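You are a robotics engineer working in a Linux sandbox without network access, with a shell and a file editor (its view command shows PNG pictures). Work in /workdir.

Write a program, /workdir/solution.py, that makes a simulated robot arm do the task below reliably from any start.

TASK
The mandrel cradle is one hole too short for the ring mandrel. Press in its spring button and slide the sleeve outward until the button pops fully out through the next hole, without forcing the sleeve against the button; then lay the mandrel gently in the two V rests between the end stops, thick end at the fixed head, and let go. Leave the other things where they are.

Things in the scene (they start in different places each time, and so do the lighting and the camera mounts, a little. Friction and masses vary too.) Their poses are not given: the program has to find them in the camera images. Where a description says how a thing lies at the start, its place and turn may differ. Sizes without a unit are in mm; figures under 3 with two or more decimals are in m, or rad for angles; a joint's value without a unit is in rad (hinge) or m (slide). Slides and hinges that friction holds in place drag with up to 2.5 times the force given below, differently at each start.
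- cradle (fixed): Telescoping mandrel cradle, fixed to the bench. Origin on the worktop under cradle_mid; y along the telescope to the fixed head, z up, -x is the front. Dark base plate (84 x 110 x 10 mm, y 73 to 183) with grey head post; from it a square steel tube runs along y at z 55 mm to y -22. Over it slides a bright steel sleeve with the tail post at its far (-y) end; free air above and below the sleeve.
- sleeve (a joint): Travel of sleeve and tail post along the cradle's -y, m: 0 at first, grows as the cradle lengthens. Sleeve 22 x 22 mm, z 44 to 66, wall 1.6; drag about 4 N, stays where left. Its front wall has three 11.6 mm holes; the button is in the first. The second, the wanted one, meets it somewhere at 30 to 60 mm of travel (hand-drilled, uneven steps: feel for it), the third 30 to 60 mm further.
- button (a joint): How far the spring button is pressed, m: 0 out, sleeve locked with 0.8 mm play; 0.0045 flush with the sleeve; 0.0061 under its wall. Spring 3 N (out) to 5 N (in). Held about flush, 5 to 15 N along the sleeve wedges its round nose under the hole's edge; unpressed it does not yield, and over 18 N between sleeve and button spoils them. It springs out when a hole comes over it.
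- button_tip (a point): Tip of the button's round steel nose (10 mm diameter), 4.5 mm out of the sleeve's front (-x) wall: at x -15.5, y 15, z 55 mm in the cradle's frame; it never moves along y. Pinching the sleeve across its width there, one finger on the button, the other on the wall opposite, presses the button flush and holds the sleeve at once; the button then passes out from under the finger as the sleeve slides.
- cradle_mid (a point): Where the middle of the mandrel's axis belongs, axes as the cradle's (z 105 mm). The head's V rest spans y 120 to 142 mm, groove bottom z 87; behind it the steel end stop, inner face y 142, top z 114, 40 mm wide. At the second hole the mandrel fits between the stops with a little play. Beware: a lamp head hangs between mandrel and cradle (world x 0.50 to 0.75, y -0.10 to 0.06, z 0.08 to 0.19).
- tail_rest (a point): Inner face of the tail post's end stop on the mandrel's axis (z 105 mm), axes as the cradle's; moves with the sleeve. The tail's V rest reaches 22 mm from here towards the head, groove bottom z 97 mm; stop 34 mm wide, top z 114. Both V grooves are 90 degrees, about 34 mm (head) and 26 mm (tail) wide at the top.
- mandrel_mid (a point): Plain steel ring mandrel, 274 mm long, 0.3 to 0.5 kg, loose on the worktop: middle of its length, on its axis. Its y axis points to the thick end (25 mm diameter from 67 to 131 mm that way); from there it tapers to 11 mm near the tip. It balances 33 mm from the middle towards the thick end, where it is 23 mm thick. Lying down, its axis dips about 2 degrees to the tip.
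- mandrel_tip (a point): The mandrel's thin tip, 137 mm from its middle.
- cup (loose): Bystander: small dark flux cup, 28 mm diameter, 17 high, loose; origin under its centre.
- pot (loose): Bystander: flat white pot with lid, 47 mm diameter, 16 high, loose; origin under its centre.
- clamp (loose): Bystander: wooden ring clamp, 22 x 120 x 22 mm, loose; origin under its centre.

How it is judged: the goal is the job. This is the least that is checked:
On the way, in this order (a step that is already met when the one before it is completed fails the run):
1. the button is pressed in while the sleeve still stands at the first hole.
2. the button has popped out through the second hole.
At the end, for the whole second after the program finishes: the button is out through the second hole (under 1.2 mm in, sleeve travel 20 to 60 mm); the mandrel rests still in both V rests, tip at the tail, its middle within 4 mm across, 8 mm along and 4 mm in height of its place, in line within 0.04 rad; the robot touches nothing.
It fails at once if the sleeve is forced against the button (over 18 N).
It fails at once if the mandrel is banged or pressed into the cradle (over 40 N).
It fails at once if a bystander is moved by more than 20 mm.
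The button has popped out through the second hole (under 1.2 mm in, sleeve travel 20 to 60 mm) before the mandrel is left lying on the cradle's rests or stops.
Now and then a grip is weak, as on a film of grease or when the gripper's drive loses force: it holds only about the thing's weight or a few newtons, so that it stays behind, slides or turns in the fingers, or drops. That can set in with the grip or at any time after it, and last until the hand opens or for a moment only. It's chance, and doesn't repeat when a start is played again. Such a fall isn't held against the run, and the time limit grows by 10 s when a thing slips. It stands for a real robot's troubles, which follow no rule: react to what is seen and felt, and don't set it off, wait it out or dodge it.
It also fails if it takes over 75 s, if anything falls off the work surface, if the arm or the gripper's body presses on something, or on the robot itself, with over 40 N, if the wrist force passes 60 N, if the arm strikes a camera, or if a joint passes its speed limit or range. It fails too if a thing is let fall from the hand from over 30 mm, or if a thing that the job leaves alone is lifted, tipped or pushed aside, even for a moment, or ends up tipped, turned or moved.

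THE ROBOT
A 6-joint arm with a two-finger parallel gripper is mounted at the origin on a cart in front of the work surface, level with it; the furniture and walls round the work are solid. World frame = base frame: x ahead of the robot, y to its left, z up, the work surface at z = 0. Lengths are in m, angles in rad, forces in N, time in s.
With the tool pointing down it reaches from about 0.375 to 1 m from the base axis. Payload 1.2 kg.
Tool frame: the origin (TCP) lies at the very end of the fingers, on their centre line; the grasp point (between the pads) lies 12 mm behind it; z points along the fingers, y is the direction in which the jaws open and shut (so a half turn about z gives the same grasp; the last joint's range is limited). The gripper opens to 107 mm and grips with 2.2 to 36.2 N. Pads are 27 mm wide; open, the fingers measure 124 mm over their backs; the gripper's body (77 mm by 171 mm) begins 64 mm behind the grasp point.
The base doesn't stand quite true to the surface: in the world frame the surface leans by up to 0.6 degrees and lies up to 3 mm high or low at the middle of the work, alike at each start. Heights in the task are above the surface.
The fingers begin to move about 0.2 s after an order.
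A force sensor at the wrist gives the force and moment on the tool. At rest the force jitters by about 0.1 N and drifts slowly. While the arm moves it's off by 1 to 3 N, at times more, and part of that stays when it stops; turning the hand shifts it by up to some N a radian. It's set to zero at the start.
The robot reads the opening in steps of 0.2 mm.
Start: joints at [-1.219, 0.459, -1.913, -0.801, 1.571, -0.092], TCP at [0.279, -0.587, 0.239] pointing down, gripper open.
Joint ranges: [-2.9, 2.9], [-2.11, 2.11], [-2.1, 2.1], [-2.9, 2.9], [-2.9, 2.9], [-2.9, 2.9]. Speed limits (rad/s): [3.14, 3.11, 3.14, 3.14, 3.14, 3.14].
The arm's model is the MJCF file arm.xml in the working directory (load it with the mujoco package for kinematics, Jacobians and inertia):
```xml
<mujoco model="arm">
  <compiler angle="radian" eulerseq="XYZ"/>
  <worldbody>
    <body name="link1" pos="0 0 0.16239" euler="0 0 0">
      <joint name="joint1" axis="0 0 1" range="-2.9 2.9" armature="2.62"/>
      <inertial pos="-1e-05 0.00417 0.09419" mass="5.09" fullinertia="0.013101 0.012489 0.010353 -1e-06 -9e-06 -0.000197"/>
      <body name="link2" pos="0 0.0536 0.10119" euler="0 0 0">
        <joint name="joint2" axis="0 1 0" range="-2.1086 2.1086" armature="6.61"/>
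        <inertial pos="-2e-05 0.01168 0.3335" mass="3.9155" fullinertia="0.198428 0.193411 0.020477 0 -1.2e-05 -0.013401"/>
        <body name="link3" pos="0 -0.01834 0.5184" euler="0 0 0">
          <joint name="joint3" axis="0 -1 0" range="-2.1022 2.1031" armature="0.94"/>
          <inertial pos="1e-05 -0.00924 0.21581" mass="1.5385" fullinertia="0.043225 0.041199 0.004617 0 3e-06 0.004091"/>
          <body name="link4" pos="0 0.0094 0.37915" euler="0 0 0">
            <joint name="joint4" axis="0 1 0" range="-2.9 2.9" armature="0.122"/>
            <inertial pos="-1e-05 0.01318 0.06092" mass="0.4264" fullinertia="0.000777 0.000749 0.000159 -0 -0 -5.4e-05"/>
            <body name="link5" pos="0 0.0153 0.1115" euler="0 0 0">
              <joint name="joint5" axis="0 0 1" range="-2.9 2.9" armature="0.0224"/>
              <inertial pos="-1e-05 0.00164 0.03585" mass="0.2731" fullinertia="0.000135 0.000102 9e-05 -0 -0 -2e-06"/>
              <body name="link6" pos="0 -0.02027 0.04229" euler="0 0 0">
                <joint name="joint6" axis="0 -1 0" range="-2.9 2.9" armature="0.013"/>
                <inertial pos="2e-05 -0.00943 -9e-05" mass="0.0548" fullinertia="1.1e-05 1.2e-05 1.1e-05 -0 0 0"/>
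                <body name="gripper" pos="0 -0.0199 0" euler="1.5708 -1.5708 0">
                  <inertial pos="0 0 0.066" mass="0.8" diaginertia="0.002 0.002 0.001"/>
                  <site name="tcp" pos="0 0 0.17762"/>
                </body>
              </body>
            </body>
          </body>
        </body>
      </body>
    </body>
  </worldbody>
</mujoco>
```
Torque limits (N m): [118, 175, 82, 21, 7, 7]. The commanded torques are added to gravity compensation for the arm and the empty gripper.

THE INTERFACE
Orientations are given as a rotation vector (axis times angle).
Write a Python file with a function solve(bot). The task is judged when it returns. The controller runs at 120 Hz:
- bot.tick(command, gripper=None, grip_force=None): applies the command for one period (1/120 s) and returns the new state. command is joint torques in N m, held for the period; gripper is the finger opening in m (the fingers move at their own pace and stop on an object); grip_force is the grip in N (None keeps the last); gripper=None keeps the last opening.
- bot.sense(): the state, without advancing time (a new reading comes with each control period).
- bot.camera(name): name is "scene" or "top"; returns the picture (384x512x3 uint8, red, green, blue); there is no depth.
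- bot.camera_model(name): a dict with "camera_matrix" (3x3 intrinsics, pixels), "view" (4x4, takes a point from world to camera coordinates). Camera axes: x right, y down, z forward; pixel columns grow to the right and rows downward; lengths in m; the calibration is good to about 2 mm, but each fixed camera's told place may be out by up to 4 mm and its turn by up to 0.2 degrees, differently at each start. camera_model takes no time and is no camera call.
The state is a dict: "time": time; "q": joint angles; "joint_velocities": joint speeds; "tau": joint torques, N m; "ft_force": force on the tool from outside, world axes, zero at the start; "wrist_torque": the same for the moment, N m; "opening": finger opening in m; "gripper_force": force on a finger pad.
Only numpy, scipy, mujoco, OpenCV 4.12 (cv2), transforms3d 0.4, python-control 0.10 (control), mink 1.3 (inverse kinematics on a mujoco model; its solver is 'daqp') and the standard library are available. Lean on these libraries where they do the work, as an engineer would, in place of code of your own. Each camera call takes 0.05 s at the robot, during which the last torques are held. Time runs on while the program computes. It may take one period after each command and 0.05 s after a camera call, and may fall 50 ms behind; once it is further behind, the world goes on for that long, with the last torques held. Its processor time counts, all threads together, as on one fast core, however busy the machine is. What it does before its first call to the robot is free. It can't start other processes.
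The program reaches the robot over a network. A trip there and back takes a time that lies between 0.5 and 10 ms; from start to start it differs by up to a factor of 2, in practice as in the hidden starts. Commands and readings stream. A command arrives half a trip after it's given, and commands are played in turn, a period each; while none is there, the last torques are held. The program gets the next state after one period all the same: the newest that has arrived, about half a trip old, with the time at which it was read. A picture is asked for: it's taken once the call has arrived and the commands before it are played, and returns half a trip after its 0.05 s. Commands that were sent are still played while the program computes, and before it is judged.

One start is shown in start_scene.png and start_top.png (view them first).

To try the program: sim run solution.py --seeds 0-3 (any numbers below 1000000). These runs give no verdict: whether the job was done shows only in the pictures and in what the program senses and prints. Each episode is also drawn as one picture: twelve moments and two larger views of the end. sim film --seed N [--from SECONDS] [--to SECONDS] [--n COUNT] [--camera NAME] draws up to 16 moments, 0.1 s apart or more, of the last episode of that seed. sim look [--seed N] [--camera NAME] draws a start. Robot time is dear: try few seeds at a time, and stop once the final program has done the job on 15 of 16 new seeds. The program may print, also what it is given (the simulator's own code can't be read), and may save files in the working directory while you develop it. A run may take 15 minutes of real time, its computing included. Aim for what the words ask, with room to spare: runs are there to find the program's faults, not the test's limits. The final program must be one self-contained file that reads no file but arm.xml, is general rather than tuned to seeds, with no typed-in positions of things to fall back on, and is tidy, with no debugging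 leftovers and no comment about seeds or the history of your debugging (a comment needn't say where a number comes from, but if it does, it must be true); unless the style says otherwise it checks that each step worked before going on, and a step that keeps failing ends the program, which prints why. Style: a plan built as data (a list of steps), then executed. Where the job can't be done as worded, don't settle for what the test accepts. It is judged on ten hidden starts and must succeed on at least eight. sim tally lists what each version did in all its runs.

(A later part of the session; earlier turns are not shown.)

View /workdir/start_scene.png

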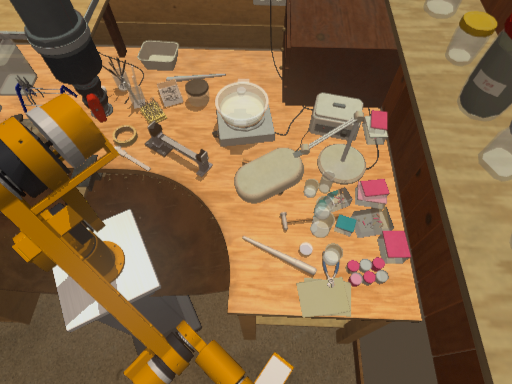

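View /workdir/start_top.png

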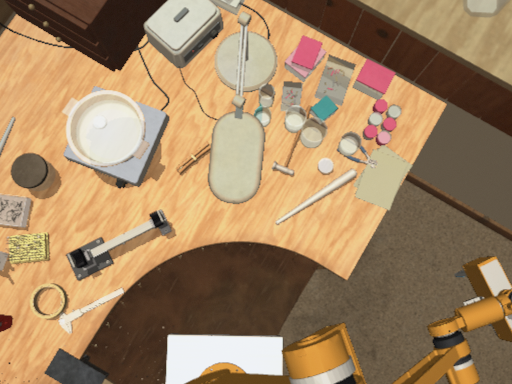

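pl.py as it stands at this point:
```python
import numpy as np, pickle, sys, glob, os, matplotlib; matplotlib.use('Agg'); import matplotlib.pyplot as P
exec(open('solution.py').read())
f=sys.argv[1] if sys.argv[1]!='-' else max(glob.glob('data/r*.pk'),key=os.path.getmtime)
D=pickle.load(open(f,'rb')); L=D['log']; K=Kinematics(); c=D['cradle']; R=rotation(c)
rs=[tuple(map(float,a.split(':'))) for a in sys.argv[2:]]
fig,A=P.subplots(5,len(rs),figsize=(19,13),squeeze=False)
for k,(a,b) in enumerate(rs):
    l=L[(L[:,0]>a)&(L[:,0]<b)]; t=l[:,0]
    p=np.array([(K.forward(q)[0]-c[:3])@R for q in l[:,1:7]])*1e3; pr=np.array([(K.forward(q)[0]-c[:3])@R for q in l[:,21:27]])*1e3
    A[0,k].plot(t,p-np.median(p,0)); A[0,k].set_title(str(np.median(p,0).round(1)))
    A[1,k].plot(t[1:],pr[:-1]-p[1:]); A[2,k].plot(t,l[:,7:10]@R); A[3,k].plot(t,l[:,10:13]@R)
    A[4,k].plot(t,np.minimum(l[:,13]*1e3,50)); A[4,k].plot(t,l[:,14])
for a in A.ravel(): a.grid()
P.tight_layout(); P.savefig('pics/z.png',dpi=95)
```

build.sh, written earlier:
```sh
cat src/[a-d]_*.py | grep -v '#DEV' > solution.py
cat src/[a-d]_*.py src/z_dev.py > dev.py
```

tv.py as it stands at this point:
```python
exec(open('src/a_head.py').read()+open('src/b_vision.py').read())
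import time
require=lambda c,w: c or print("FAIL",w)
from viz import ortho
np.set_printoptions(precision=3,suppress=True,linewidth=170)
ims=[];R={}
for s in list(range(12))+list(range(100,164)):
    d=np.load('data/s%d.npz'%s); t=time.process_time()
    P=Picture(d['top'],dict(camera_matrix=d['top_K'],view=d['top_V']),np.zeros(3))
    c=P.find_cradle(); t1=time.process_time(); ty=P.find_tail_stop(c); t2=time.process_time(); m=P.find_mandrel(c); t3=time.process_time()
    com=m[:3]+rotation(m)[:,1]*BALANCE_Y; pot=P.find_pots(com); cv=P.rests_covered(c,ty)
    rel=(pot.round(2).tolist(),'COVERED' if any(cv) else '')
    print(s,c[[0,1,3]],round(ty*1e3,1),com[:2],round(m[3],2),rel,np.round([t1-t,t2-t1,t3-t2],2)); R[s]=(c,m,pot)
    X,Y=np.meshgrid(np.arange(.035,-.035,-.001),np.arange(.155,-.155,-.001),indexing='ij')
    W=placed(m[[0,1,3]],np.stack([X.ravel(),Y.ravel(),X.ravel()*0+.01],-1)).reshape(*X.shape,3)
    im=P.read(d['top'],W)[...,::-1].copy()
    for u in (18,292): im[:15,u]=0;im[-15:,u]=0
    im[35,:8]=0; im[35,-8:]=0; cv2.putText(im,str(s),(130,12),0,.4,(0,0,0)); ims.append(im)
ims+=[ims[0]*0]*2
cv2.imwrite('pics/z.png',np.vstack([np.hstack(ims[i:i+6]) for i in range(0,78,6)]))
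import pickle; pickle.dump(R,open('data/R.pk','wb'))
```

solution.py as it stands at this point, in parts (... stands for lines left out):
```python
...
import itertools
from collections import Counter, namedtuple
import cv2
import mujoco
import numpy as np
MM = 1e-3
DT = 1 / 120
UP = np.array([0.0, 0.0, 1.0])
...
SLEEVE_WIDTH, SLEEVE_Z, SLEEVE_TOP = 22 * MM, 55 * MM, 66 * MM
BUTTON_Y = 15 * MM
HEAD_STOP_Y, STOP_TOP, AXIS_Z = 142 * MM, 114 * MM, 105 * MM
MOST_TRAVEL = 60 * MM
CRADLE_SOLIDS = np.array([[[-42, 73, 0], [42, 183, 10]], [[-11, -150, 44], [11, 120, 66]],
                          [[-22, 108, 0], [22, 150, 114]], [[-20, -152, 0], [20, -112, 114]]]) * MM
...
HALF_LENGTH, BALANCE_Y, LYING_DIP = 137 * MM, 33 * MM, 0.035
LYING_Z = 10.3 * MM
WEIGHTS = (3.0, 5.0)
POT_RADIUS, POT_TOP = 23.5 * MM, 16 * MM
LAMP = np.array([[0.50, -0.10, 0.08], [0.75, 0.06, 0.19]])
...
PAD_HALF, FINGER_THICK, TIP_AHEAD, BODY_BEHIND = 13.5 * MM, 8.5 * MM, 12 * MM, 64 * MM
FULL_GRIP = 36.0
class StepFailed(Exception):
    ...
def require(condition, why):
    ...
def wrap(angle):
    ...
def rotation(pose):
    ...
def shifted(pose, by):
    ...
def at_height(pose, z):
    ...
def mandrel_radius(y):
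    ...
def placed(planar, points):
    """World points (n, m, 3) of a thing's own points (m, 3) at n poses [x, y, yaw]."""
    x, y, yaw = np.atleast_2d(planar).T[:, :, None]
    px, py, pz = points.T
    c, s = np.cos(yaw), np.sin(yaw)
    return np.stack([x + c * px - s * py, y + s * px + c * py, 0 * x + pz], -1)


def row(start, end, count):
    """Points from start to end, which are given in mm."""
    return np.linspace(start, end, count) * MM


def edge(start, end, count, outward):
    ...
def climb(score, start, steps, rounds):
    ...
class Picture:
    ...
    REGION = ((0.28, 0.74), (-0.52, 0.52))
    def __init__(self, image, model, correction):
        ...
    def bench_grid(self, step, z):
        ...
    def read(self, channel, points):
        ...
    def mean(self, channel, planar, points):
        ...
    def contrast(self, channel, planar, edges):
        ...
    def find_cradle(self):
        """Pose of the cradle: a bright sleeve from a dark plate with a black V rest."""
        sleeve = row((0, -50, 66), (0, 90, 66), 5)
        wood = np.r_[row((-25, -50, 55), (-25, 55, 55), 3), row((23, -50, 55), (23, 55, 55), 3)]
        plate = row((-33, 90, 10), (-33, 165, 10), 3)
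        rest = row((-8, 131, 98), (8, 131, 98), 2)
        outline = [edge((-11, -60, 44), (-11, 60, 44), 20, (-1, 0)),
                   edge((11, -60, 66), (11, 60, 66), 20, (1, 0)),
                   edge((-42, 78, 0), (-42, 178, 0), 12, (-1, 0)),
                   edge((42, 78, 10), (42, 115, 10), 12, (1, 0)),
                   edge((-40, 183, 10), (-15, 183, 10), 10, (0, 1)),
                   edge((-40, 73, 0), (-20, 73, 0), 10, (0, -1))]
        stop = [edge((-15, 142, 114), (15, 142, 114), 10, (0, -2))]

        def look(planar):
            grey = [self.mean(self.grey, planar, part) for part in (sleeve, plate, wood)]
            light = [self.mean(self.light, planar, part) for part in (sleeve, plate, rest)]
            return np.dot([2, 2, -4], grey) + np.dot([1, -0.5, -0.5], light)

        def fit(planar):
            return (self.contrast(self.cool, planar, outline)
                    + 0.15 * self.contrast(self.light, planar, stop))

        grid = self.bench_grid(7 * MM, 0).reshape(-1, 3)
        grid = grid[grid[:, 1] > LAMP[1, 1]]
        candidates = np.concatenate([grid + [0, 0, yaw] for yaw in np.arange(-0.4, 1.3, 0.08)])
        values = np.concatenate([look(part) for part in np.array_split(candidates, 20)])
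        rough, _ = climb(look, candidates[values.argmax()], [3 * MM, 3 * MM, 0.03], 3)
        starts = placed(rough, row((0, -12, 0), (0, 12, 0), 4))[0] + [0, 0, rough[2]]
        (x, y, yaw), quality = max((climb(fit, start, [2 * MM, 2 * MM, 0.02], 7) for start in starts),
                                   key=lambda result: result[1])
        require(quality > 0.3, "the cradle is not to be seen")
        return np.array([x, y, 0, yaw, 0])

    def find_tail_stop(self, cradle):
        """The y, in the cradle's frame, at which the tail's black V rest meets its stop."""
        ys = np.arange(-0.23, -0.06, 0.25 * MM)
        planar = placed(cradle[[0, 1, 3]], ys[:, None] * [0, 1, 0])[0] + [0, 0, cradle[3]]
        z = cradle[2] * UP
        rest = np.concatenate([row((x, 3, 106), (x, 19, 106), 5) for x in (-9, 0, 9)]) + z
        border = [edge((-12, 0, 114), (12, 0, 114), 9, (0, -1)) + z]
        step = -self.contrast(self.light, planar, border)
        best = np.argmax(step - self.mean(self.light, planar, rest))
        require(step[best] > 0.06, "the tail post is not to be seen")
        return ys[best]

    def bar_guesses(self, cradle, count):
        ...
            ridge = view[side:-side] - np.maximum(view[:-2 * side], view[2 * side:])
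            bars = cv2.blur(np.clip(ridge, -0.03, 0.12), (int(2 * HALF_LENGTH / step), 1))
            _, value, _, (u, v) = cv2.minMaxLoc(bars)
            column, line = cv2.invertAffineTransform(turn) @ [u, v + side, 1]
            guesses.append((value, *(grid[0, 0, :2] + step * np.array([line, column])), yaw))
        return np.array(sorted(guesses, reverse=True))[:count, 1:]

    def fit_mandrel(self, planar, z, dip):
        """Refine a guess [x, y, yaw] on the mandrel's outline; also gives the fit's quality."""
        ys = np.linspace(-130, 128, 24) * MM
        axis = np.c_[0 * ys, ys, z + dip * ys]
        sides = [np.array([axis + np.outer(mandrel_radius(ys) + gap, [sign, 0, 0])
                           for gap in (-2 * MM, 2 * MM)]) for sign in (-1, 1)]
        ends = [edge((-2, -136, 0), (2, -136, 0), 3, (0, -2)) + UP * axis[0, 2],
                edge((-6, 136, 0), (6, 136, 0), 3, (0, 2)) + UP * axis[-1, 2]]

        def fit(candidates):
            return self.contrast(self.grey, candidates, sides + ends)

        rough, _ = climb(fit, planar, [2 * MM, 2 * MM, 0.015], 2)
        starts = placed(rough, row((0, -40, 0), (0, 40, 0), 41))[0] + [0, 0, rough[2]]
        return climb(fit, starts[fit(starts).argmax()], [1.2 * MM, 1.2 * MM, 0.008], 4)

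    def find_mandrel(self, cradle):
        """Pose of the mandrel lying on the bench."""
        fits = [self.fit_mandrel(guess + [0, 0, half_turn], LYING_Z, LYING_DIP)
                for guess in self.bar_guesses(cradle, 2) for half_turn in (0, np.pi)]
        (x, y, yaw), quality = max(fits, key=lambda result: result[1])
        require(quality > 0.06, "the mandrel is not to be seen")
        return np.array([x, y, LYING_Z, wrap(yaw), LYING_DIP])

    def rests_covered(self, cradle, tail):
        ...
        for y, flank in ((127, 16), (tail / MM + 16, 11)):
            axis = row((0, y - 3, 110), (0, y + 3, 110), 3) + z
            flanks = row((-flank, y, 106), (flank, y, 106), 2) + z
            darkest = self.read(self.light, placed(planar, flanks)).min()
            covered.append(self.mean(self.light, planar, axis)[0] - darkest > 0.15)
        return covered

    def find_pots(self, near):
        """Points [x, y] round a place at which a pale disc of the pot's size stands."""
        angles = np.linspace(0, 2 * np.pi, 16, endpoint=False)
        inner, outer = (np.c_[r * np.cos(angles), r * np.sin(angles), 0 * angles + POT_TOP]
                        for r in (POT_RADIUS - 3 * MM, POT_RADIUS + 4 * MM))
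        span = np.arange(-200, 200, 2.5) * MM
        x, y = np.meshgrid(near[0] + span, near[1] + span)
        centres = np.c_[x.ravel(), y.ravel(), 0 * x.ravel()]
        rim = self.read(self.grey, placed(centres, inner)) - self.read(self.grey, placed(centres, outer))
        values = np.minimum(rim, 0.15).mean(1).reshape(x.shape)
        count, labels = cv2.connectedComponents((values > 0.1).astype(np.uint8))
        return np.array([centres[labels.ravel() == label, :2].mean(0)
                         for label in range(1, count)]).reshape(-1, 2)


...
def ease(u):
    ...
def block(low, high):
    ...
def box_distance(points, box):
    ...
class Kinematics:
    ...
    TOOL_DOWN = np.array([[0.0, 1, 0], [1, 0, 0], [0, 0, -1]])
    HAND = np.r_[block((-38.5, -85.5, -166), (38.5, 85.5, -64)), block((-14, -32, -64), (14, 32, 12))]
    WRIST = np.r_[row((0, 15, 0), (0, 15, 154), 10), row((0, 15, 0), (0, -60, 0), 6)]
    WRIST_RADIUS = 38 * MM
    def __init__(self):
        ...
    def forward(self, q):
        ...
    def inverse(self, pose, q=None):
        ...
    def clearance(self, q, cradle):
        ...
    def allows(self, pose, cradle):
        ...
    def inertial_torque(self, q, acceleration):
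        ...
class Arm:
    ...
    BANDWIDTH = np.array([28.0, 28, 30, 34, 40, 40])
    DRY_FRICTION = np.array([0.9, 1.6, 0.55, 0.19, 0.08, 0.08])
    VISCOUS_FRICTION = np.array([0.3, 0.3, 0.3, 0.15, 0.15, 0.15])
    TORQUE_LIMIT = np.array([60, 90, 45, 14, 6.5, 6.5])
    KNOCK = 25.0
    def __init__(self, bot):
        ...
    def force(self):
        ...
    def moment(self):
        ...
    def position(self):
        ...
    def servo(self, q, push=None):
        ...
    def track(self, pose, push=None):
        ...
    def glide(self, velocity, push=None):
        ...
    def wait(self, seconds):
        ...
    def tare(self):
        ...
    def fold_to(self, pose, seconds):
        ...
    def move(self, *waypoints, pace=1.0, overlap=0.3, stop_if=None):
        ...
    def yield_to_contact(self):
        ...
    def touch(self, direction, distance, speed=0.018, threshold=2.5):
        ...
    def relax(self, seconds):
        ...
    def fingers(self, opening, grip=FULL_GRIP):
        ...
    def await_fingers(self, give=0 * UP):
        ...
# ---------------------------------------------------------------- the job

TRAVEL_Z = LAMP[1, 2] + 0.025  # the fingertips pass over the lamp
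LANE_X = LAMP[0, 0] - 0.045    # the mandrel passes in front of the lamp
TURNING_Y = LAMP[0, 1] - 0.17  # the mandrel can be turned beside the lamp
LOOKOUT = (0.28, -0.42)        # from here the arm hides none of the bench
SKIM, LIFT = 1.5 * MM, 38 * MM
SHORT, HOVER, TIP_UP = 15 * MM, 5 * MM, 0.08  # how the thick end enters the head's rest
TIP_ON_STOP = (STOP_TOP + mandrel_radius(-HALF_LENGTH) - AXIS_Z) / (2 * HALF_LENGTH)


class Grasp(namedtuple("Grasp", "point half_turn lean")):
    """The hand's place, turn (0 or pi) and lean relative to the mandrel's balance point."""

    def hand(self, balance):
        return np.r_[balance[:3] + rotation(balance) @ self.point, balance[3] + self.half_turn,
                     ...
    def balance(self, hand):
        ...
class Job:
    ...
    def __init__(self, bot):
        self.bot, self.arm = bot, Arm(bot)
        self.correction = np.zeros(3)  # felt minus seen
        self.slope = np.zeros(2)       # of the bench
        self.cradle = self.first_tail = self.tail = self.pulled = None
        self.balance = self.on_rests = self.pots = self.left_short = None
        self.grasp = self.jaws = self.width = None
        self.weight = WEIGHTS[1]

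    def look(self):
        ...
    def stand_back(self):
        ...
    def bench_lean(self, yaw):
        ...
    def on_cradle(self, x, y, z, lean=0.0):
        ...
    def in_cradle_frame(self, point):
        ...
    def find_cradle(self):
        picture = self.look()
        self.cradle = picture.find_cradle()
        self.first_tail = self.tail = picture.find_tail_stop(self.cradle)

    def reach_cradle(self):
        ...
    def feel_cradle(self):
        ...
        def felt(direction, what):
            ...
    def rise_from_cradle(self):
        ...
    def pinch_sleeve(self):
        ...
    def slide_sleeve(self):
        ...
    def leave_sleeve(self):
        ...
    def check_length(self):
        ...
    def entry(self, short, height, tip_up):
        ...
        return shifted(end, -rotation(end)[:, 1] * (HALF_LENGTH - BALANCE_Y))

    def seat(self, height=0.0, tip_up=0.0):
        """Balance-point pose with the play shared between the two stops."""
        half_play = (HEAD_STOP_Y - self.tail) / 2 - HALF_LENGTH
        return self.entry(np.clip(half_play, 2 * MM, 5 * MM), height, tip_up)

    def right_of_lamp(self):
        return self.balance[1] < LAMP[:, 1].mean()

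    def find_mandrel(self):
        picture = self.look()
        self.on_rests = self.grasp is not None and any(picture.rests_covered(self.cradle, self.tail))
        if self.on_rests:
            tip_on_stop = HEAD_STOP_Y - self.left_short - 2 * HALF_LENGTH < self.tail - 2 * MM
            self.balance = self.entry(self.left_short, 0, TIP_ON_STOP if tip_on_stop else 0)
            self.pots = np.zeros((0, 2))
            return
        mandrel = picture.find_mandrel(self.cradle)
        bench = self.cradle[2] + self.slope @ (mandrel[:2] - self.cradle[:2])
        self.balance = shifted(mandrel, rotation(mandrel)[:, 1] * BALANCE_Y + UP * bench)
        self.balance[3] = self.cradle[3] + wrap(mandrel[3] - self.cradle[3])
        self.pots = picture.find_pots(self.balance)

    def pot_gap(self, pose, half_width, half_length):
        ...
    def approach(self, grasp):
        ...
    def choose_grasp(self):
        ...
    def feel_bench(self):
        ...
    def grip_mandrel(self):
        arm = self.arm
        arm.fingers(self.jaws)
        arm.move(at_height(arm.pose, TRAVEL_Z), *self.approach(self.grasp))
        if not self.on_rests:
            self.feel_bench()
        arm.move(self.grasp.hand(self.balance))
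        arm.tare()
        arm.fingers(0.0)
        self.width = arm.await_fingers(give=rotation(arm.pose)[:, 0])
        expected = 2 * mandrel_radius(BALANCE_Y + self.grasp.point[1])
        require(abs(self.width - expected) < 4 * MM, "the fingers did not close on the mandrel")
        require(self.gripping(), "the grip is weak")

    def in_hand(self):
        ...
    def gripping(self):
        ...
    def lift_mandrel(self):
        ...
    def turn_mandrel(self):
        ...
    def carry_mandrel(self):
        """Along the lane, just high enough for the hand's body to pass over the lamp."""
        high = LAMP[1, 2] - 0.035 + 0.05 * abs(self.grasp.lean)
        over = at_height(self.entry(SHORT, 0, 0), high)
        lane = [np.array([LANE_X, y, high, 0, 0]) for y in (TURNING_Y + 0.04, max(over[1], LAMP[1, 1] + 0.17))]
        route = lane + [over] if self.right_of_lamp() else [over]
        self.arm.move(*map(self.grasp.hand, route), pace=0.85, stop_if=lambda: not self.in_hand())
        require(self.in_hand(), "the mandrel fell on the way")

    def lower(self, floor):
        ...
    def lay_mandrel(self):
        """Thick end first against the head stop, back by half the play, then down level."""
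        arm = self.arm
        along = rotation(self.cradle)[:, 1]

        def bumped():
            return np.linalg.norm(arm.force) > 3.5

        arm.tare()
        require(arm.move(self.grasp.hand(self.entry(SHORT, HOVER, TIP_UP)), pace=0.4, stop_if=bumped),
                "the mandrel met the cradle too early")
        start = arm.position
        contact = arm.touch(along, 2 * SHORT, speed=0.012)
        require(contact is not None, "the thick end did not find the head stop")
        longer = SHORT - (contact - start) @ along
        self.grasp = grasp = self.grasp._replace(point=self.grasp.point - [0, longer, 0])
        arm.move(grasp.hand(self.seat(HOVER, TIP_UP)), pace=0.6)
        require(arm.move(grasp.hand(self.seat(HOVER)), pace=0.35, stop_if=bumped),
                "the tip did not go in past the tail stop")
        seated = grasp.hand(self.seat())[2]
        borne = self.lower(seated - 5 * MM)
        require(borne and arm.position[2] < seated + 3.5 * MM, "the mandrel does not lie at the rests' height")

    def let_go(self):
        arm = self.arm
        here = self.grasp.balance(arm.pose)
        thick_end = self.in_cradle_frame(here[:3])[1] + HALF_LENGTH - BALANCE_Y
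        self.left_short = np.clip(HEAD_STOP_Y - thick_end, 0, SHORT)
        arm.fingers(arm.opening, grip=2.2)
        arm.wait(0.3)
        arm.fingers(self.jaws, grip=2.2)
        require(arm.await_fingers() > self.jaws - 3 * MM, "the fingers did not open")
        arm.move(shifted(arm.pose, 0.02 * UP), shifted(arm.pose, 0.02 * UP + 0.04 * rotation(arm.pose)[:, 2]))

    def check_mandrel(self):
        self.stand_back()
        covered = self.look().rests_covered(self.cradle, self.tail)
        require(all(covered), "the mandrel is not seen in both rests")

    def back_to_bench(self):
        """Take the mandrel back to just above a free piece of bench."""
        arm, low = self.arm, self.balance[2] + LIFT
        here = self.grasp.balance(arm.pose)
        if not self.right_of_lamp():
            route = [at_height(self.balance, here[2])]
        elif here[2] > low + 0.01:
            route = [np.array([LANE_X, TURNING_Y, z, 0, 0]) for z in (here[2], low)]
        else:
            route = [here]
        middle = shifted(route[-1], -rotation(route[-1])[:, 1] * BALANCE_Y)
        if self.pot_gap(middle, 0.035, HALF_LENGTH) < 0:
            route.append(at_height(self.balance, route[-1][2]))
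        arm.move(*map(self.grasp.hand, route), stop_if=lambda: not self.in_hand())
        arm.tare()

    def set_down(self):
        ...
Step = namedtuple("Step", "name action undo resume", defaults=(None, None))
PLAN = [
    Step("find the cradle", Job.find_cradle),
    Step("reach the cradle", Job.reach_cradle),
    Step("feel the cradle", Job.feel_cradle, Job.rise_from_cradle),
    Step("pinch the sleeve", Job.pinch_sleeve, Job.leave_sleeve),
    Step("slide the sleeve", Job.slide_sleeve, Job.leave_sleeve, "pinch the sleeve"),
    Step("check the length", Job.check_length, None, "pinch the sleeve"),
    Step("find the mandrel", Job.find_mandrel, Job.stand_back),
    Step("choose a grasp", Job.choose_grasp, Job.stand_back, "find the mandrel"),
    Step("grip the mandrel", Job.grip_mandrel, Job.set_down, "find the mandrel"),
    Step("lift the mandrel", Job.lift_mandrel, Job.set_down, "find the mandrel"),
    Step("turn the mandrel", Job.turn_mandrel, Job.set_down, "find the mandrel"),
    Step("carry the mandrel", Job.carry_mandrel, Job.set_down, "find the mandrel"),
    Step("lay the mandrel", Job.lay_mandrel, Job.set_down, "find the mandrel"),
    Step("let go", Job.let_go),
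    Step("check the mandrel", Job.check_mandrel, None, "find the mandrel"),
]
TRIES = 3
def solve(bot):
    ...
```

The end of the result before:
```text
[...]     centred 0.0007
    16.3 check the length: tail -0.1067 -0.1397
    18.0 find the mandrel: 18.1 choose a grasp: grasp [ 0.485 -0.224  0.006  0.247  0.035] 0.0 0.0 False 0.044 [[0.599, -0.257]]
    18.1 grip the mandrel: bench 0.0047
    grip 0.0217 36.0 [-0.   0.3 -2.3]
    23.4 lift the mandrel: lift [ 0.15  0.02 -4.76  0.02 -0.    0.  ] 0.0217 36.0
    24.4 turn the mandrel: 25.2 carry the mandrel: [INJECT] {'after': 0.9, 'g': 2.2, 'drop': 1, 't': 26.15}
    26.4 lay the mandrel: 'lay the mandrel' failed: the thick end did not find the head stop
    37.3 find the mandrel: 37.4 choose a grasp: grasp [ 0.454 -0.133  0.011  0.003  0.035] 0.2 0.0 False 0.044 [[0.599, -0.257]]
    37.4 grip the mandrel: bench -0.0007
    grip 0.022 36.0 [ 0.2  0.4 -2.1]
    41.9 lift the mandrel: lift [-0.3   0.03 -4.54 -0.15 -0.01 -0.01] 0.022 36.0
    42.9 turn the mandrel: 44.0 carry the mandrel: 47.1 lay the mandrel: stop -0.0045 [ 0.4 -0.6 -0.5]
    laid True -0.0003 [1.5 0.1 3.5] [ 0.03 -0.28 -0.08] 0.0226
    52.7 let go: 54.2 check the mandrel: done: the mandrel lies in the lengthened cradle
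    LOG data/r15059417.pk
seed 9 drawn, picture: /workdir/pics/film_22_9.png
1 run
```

```bash
cd /workdir; sim film --seed 4 --from 28.2 --to 29.4 --n 12; python - <<'E'
import pickle,cv2,numpy as np
D=pickle.load(open('data/r15013021.pk','rb'))
cv2.imwrite('pics/z.png',np.hstack([cv2.resize(D['pics'][k][1][170:300,50:220,::-1],None,fx=5,fy=5,interpolation=cv2.INTER_CUBIC) for k in (3,-1)]))
E
```

View /workdir/pics/z.png

View /workdir/pics/film_21_4.png

```text
picture: /workdir/pics/part_0_4.png
```

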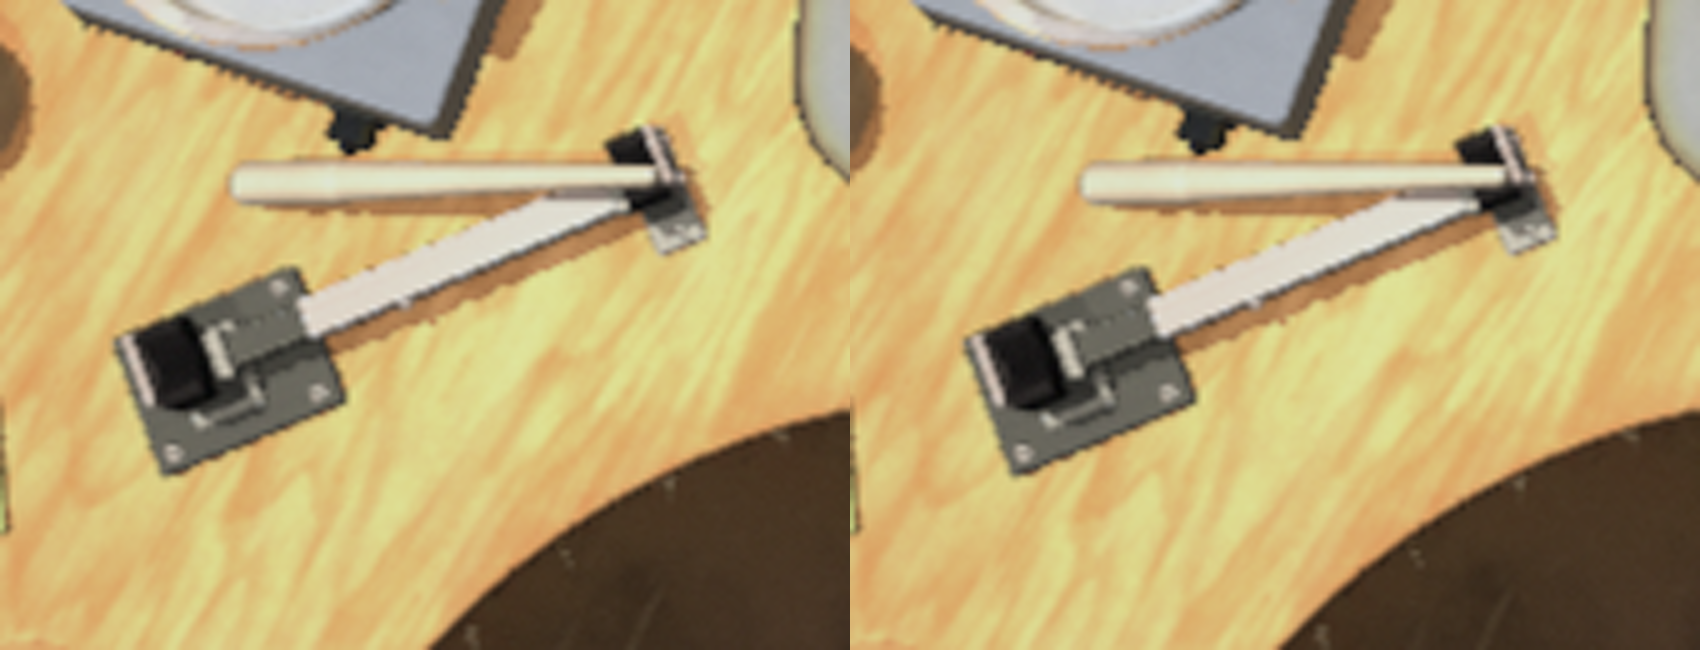

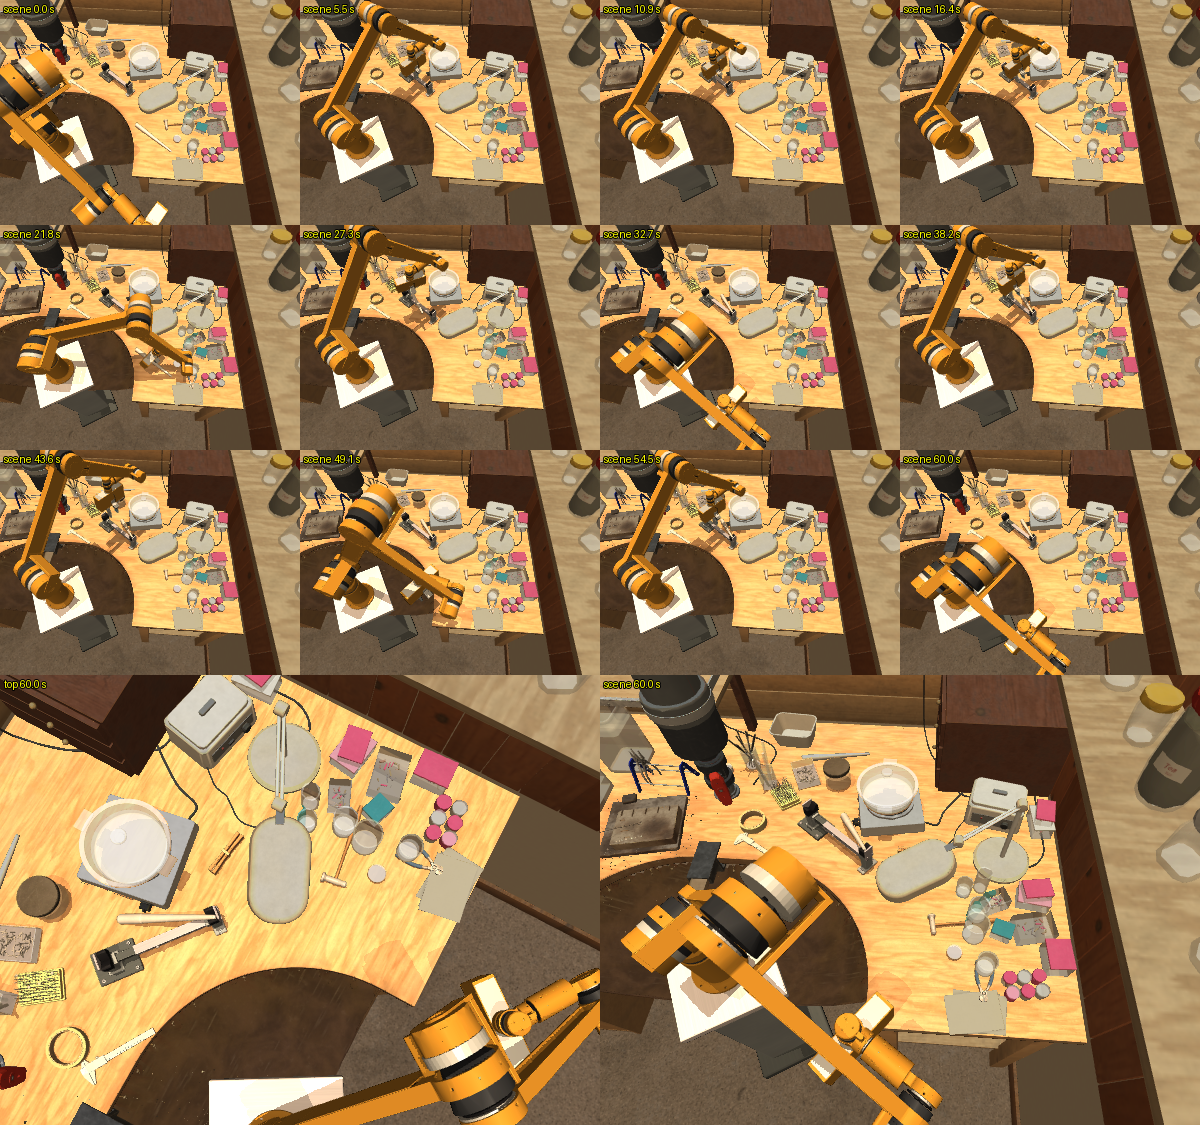

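View /workdir/pics/part_0_4.png

```bash
cd /workdir; python pl.py data/r15013021.pk 27.8:29.5 21.5:28 ; cp pics/z.png pics/z2.png
```

View /workdir/pics/z2.png

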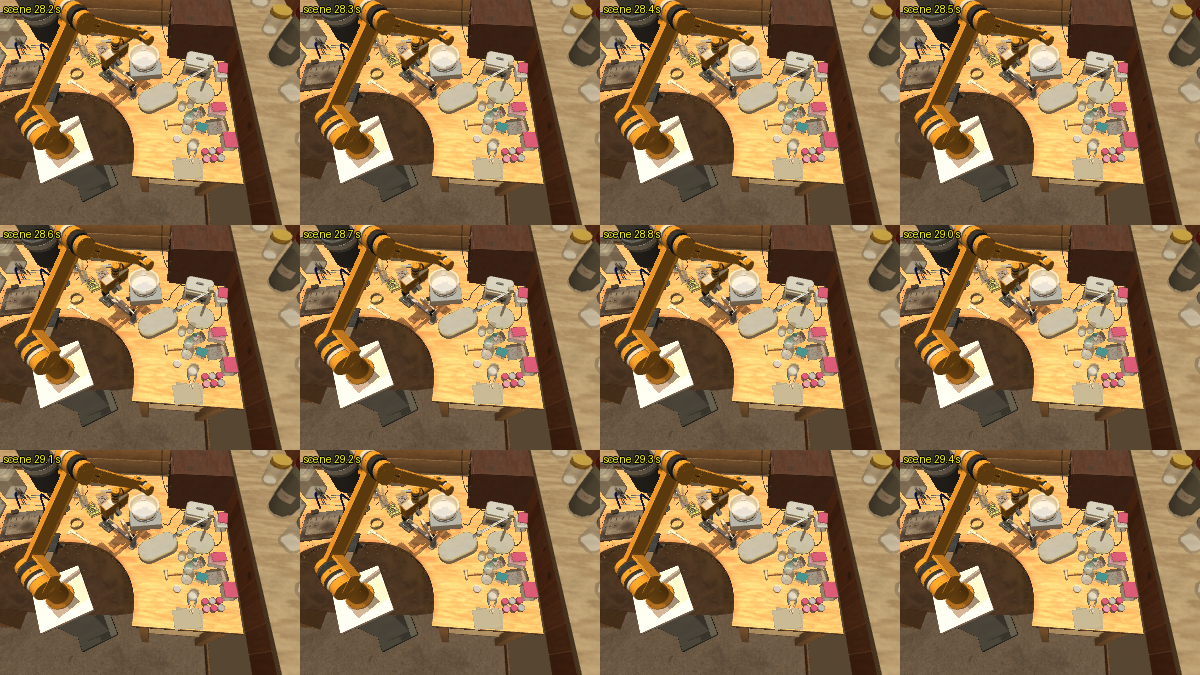

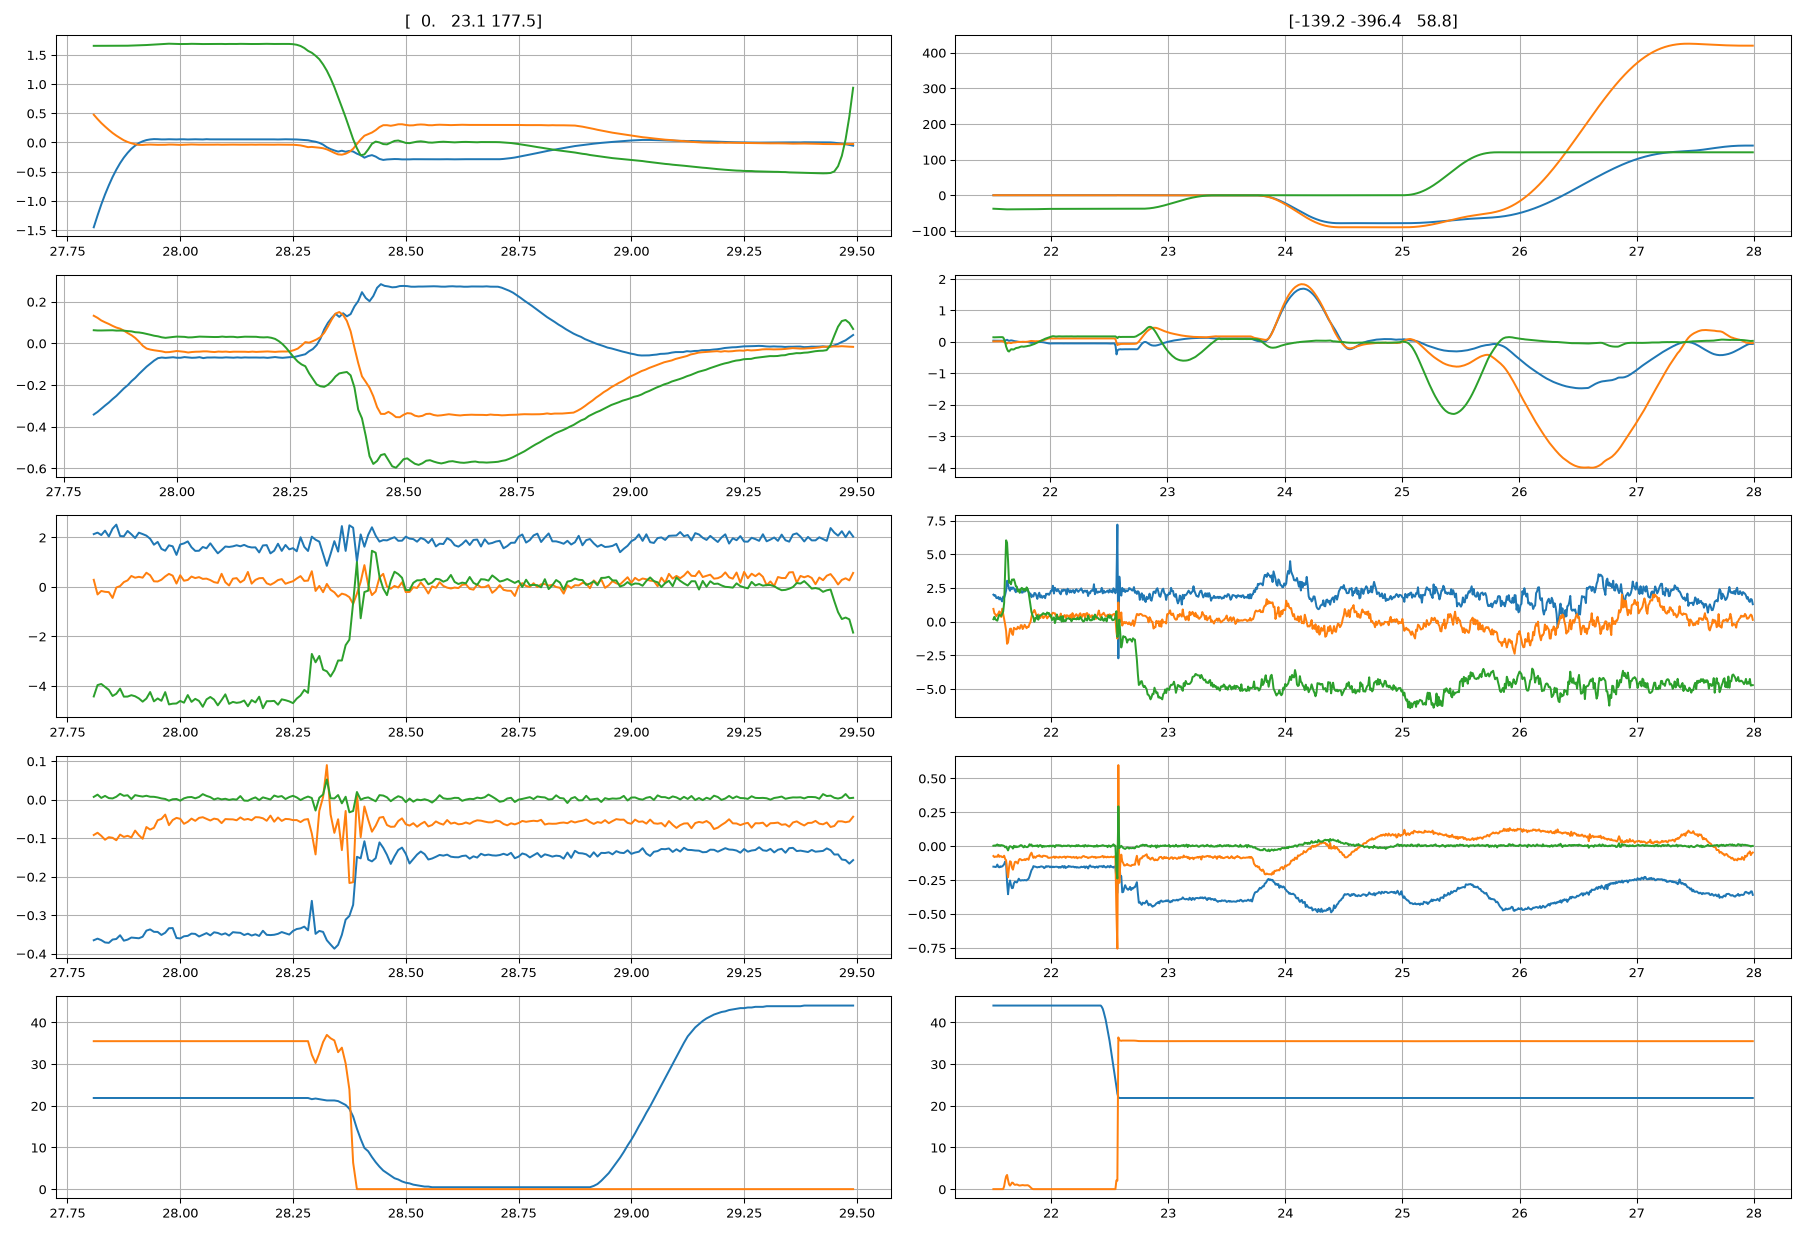

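```bash
cd /workdir; python - <<'E'
s=open('src/b_vision.py').read()
s=s.replace('''    def find_pots(''','''    def find_along_rests(self, cradle):
        """The y, in the cradle's frame, of the middle of a mandrel that lies on the rests."""
        ys = np.arange(-18, 18, 0.25) * MM
        ends = [edge((-6, 137, 113), (6, 137, 113), 5, (0, 1.5)) + cradle[2] * UP,
                edge((-1, -136, 110), (1, -136, 110), 5, (0, -1.5)) + cradle[2] * UP]
        return ys[self.contrast(self.light, along_axis(cradle[[0, 1, 3]], ys), ends).argmax()]

    def find_pots(''')
s=s.replace('''def row(start''','''def along_axis(planar, ys):
    """Poses [x, y, yaw] shifted by each of ys along their own y."""
    return placed(planar, np.outer(ys, [0, 1, 0]))[0] + [0, 0, planar[2]]


def row(start''')
s=s.replace("placed(cradle[[0, 1, 3]], ys[:, None] * [0, 1, 0])[0] + [0, 0, cradle[3]]","along_axis(cradle[[0, 1, 3]], ys)")
s=s.replace("placed(rough, row((0, -12, 0), (0, 12, 0), 4))[0] + [0, 0, rough[2]]","along_axis(rough, np.linspace(-12, 12, 4) * MM)")
s=s.replace("placed(rough, row((0, -40, 0), (0, 40, 0), 41))[0] + [0, 0, rough[2]]","along_axis(rough, np.linspace(-40, 40, 41) * MM)")
s=s.replace("def fit_mandrel(self, planar, z, dip):","def fit_mandrel(self, planar):").replace("z + dip * ys]","LYING_Z + LYING_DIP * ys]").replace("half_turn], LYING_Z, LYING_DIP)","half_turn])")
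open('src/b_vision.py','w').write(s)

s=open('src/d_job.py').read()
a=s.index("        self.on_rests = self.grasp is not None"); b=s.index("        mandrel = picture.find_mandrel")
s=s[:a]+'''        covered = picture.rests_covered(self.cradle, self.tail) if self.grasp else [False]
        self.on_rests = all(covered)
        if self.on_rests:
            self.balance, self.pots = self.resting(picture.find_along_rests(self.cradle)), np.zeros((0, 2))
            return
        require(not any(covered), "the mandrel is propped against the cradle, out of the hand's reach")
'''+s[b:]
s=s.replace('''    def right_of_lamp''','''    def resting(self, middle):
        """Balance-point pose of a mandrel left on the cradle: an end past a stop lies on top of it."""
        ends = np.array([HALF_LENGTH, -HALF_LENGTH])
        on_stop = [middle + HALF_LENGTH > HEAD_STOP_Y + 2 * MM, middle - HALF_LENGTH < self.tail - 2 * MM]
        head, tip = on_stop * (STOP_TOP + mandrel_radius(ends) - AXIS_Z)
        return self.entry(HEAD_STOP_Y - HALF_LENGTH - middle, head, (tip - head) / (2 * HALF_LENGTH))

    def right_of_lamp''')
s=s.replace("TIP_ON_STOP = (STOP_TOP + mandrel_radius(-HALF_LENGTH) - AXIS_Z) / (2 * HALF_LENGTH)\n","").replace("SHORT, HOVER, TIP_UP = 15 * MM","SHORT, HOVER, TIP_UP = 9 * MM")
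s=s.replace(" = self.left_short = None"," = None")
a=s.index("        here = self.grasp.balance(arm.pose)\n        thick_end"); b=s.index("        arm.fingers(arm.opening, grip=2.2)")
s=s[:a]+s[b:]
s=s.replace("arm.touch(along, 2 * SHORT, speed=0.012)","arm.touch(along, SHORT + 14 * MM, speed=0.012)")
s=s.replace('''        self.arm.move(*map(self.grasp.hand, route), pace=0.85, stop_if=lambda: not self.in_hand())
        require(self.in_hand(), "the mandrel fell on the way")
''','''        arrived = self.arm.move(*map(self.grasp.hand, route), pace=0.85, stop_if=lambda: not self.in_hand())
        require(arrived, "the mandrel fell on the way")
''')
s=s.replace('''        covered = self.look().rests_covered(self.cradle, self.tail)
        require(all(covered), "the mandrel is not seen in both rests")
''','''        picture = self.look()
        require(all(picture.rests_covered(self.cradle, self.tail)), "the mandrel is not seen in both rests")
        print('along',round(picture.find_along_rests(self.cradle),4)) #DEV
        require(abs(picture.find_along_rests(self.cradle)) < 6 * MM, "the mandrel is not between the stops")
''')
s=s.replace('''        arm.move(at_height(arm.pose, TRAVEL_Z), *self.approach(self.grasp))
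''','''        gate, high, near = self.approach(self.grasp)
        if self.right_of_lamp():
            arm.move(at_height(arm.pose, TRAVEL_Z), gate, high, near)
        else:
            arm.move(at_height(arm.pose, TRAVEL_Z), gate)
            arm.tare()
            require(arm.move(near, pace=0.4, stop_if=lambda: np.linalg.norm(arm.force) > 6.0),
                    "something stands in the way of the hand")
''')
open('src/d_job.py','w').write(s)
E
sh build.sh; python tv.py | grep -E "FAIL|COVERED"; python - <<'E'
exec(open('solution.py').read())
import pickle
for f in '14491341 14748333 14746318 14749534 14792006 14953022 15059417'.split():
    D=pickle.load(open('data/r%s.pk'%f,'rb')); t,im,m=D['pics'][-1]; P=Picture(im,m,D['corr']); print(P.find_along_rests(D['cradle']),P.rests_covered(D['cradle'],D['tail']))
E
(cat dev.py; echo "FAULTS=[('lay the mandrel',dict(after=0.3,g=2.5,hide=.0009))]") > f2.py
(cat dev.py; echo "FAULTS=[('lay the mandrel',dict(after=1.5,g=2.5,hide=.0009))]") > f3.py
sim run f2.py --seeds 4-4; sim run f3.py --seeds 5-5
```

```text
0.003 [np.True_, np.True_]
0.003 [np.True_, np.True_]
0.0022500000000000003 [np.True_, np.True_]
0.00375 [np.True_, np.True_]
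0.0032500000000000003 [np.True_, np.True_]
0.0015 [np.True_, np.True_]
0.0022500000000000003 [np.True_, np.True_]
seed 4: ran (49.89 s, 0.28 s of it while the program computed)
  peaks (forces smoothed over 0.04 s; joint_speed as a share of its limit): {'wrist_N': 11.75, 'joint_speed': 0.67}
  printed:
    0.0 find the cradle: 0.1 reach the cradle: 3.5 feel the cradle: shift [ 0.0035  0.0016 -0.005 ]
    10.2 pinch the sleeve: pinch 0.0219 36.0 [ 0.4 -0.4 -0.8]
    11.5 slide the sleeve: slide True 0.0339 peak 11.9 drag 6.4 12.7
    centred 0.0007
    15.5 check the length: tail -0.1062 -0.1392
    17.2 find the mandrel: 17.3 choose a grasp: grasp [ 0.495 -0.158  0.006  0.427  0.035] 0.3 0.0 False 0.044 [[0.688, -0.336], [0.631, -0.257]]
    17.3 grip the mandrel: bench 0.0037
    grip 0.0219 35.6 [ 0.3 -0.4 -1.6]
    22.7 lift the mandrel: lift [-0.28 -0.42 -5.14 -0.24 -0.09 -0.  ] 0.0219 35.5
    23.7 turn the mandrel: 24.9 carry the mandrel: 28.0 lay the mandrel: [INJECT] {'after': 0.3, 'g': 2.5, 'hide': 0.0009, 't': 28.2833}
    'lay the mandrel' failed: the mandrel met the cradle too early
    32.6 find the mandrel: 32.7 choose a grasp: grasp [ 0.469  0.292  0.1    0.372 -0.008] 0.0 0.0 False 0.044 []
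    32.7 grip the mandrel: grip 0.022 36.0 [-0.3 -0.2 -1.6]
    38.0 lift the mandrel: lift [-0.36 -0.22 -5.16  0.01  0.02 -0.01] 0.022 36.0
    39.0 turn the mandrel: 39.0 carry the mandrel: 39.4 lay the mandrel: stop -0.0031 [ 0.1 -0.8 -0.1]
    laid True -0.0001 [1.2 0.6 2.1] [-0.05 -0.25  0.  ] 0.0226
    44.2 let go: 45.7 check the mandrel: along 0.0025
    done: the mandrel lies in the lengthened cradle
    LOG data/r15209740.pk
seed 4 drawn, picture: /workdir/pics/film_23_4.png
1 run
seed 5: ran (65.58 s, 0.58 s of it while the program computed)
  peaks (forces smoothed over 0.04 s; joint_speed as a share of its limit): {'wrist_N': 23.1, 'joint_speed': 0.67}
  printed:
    0.0 find the cradle: 0.1 reach the cradle: 3.5 feel the cradle: shift [ 0.0008  0.0052 -0.0053]
    10.6 pinch the sleeve: pinch 0.0219 36.0 [ 0.3  0.1 -0.6]
    11.8 slide the sleeve: slide True 0.0345 peak 16.1 drag 10.1 16.5
    centred 0.0007
    16.1 check the length: tail -0.1042 -0.1377
    17.8 find the mandrel: 17.9 choose a grasp: grasp [ 0.466 -0.112  0.006 -0.05   0.035] 0.1 -0.024 False 0.044 [[0.603, -0.256]]
    17.9 grip the mandrel: bench 0.0039
    grip 0.0203 36.0 [-0.1 -0.2 -2.1]
    23.4 lift the mandrel: lift [-0.35 -0.5  -3.66 -0.16  0.02  0.01] 0.0203 36.0
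    24.4 turn the mandrel: 25.6 carry the mandrel: 28.7 lay the mandrel: [INJECT] {'after': 1.5, 'g': 2.5, 'hide': 0.0009, 't': 30.2083}
    stop 0.008 [ 0.8 -0.7  0.5]
    laid True 0.0022 [ 1.2 -0.5  1.9] [-0.14 -0.25 -0.09] 0.0214
    32.3 let go: 33.9 check the mandrel: 'check the mandrel' failed: the mandrel is not seen in both rests
    36.6 find the mandrel: 36.8 choose a grasp: grasp [ 0.559  0.374  0.006 -0.29   0.035] 0.2 0.0 False 0.044 []
    36.8 grip the mandrel: 'grip the mandrel' failed: the hand met something on its way
    45.9 find the mandrel: 46.0 choose a grasp: grasp [ 0.549  0.343  0.006 -0.295  0.035] 0.1 0.0 False 0.044 []
    46.0 grip the mandrel: 'grip the mandrel' failed: the hand met something on its way
    55.0 find the mandrel: 55.1 choose a grasp: grasp [ 0.559  0.374  0.006 -0.29   0.035] 0.2 0.0 False 0.044 []
    55.1 grip the mandrel: 'grip the mandrel' failed: the hand met something on its way
    giving up: 'grip the mandrel' failed 3 times
    LOG data/r15276939.pk
seed 5 drawn, picture: /workdir/pics/film_24_5.png
1 run
```

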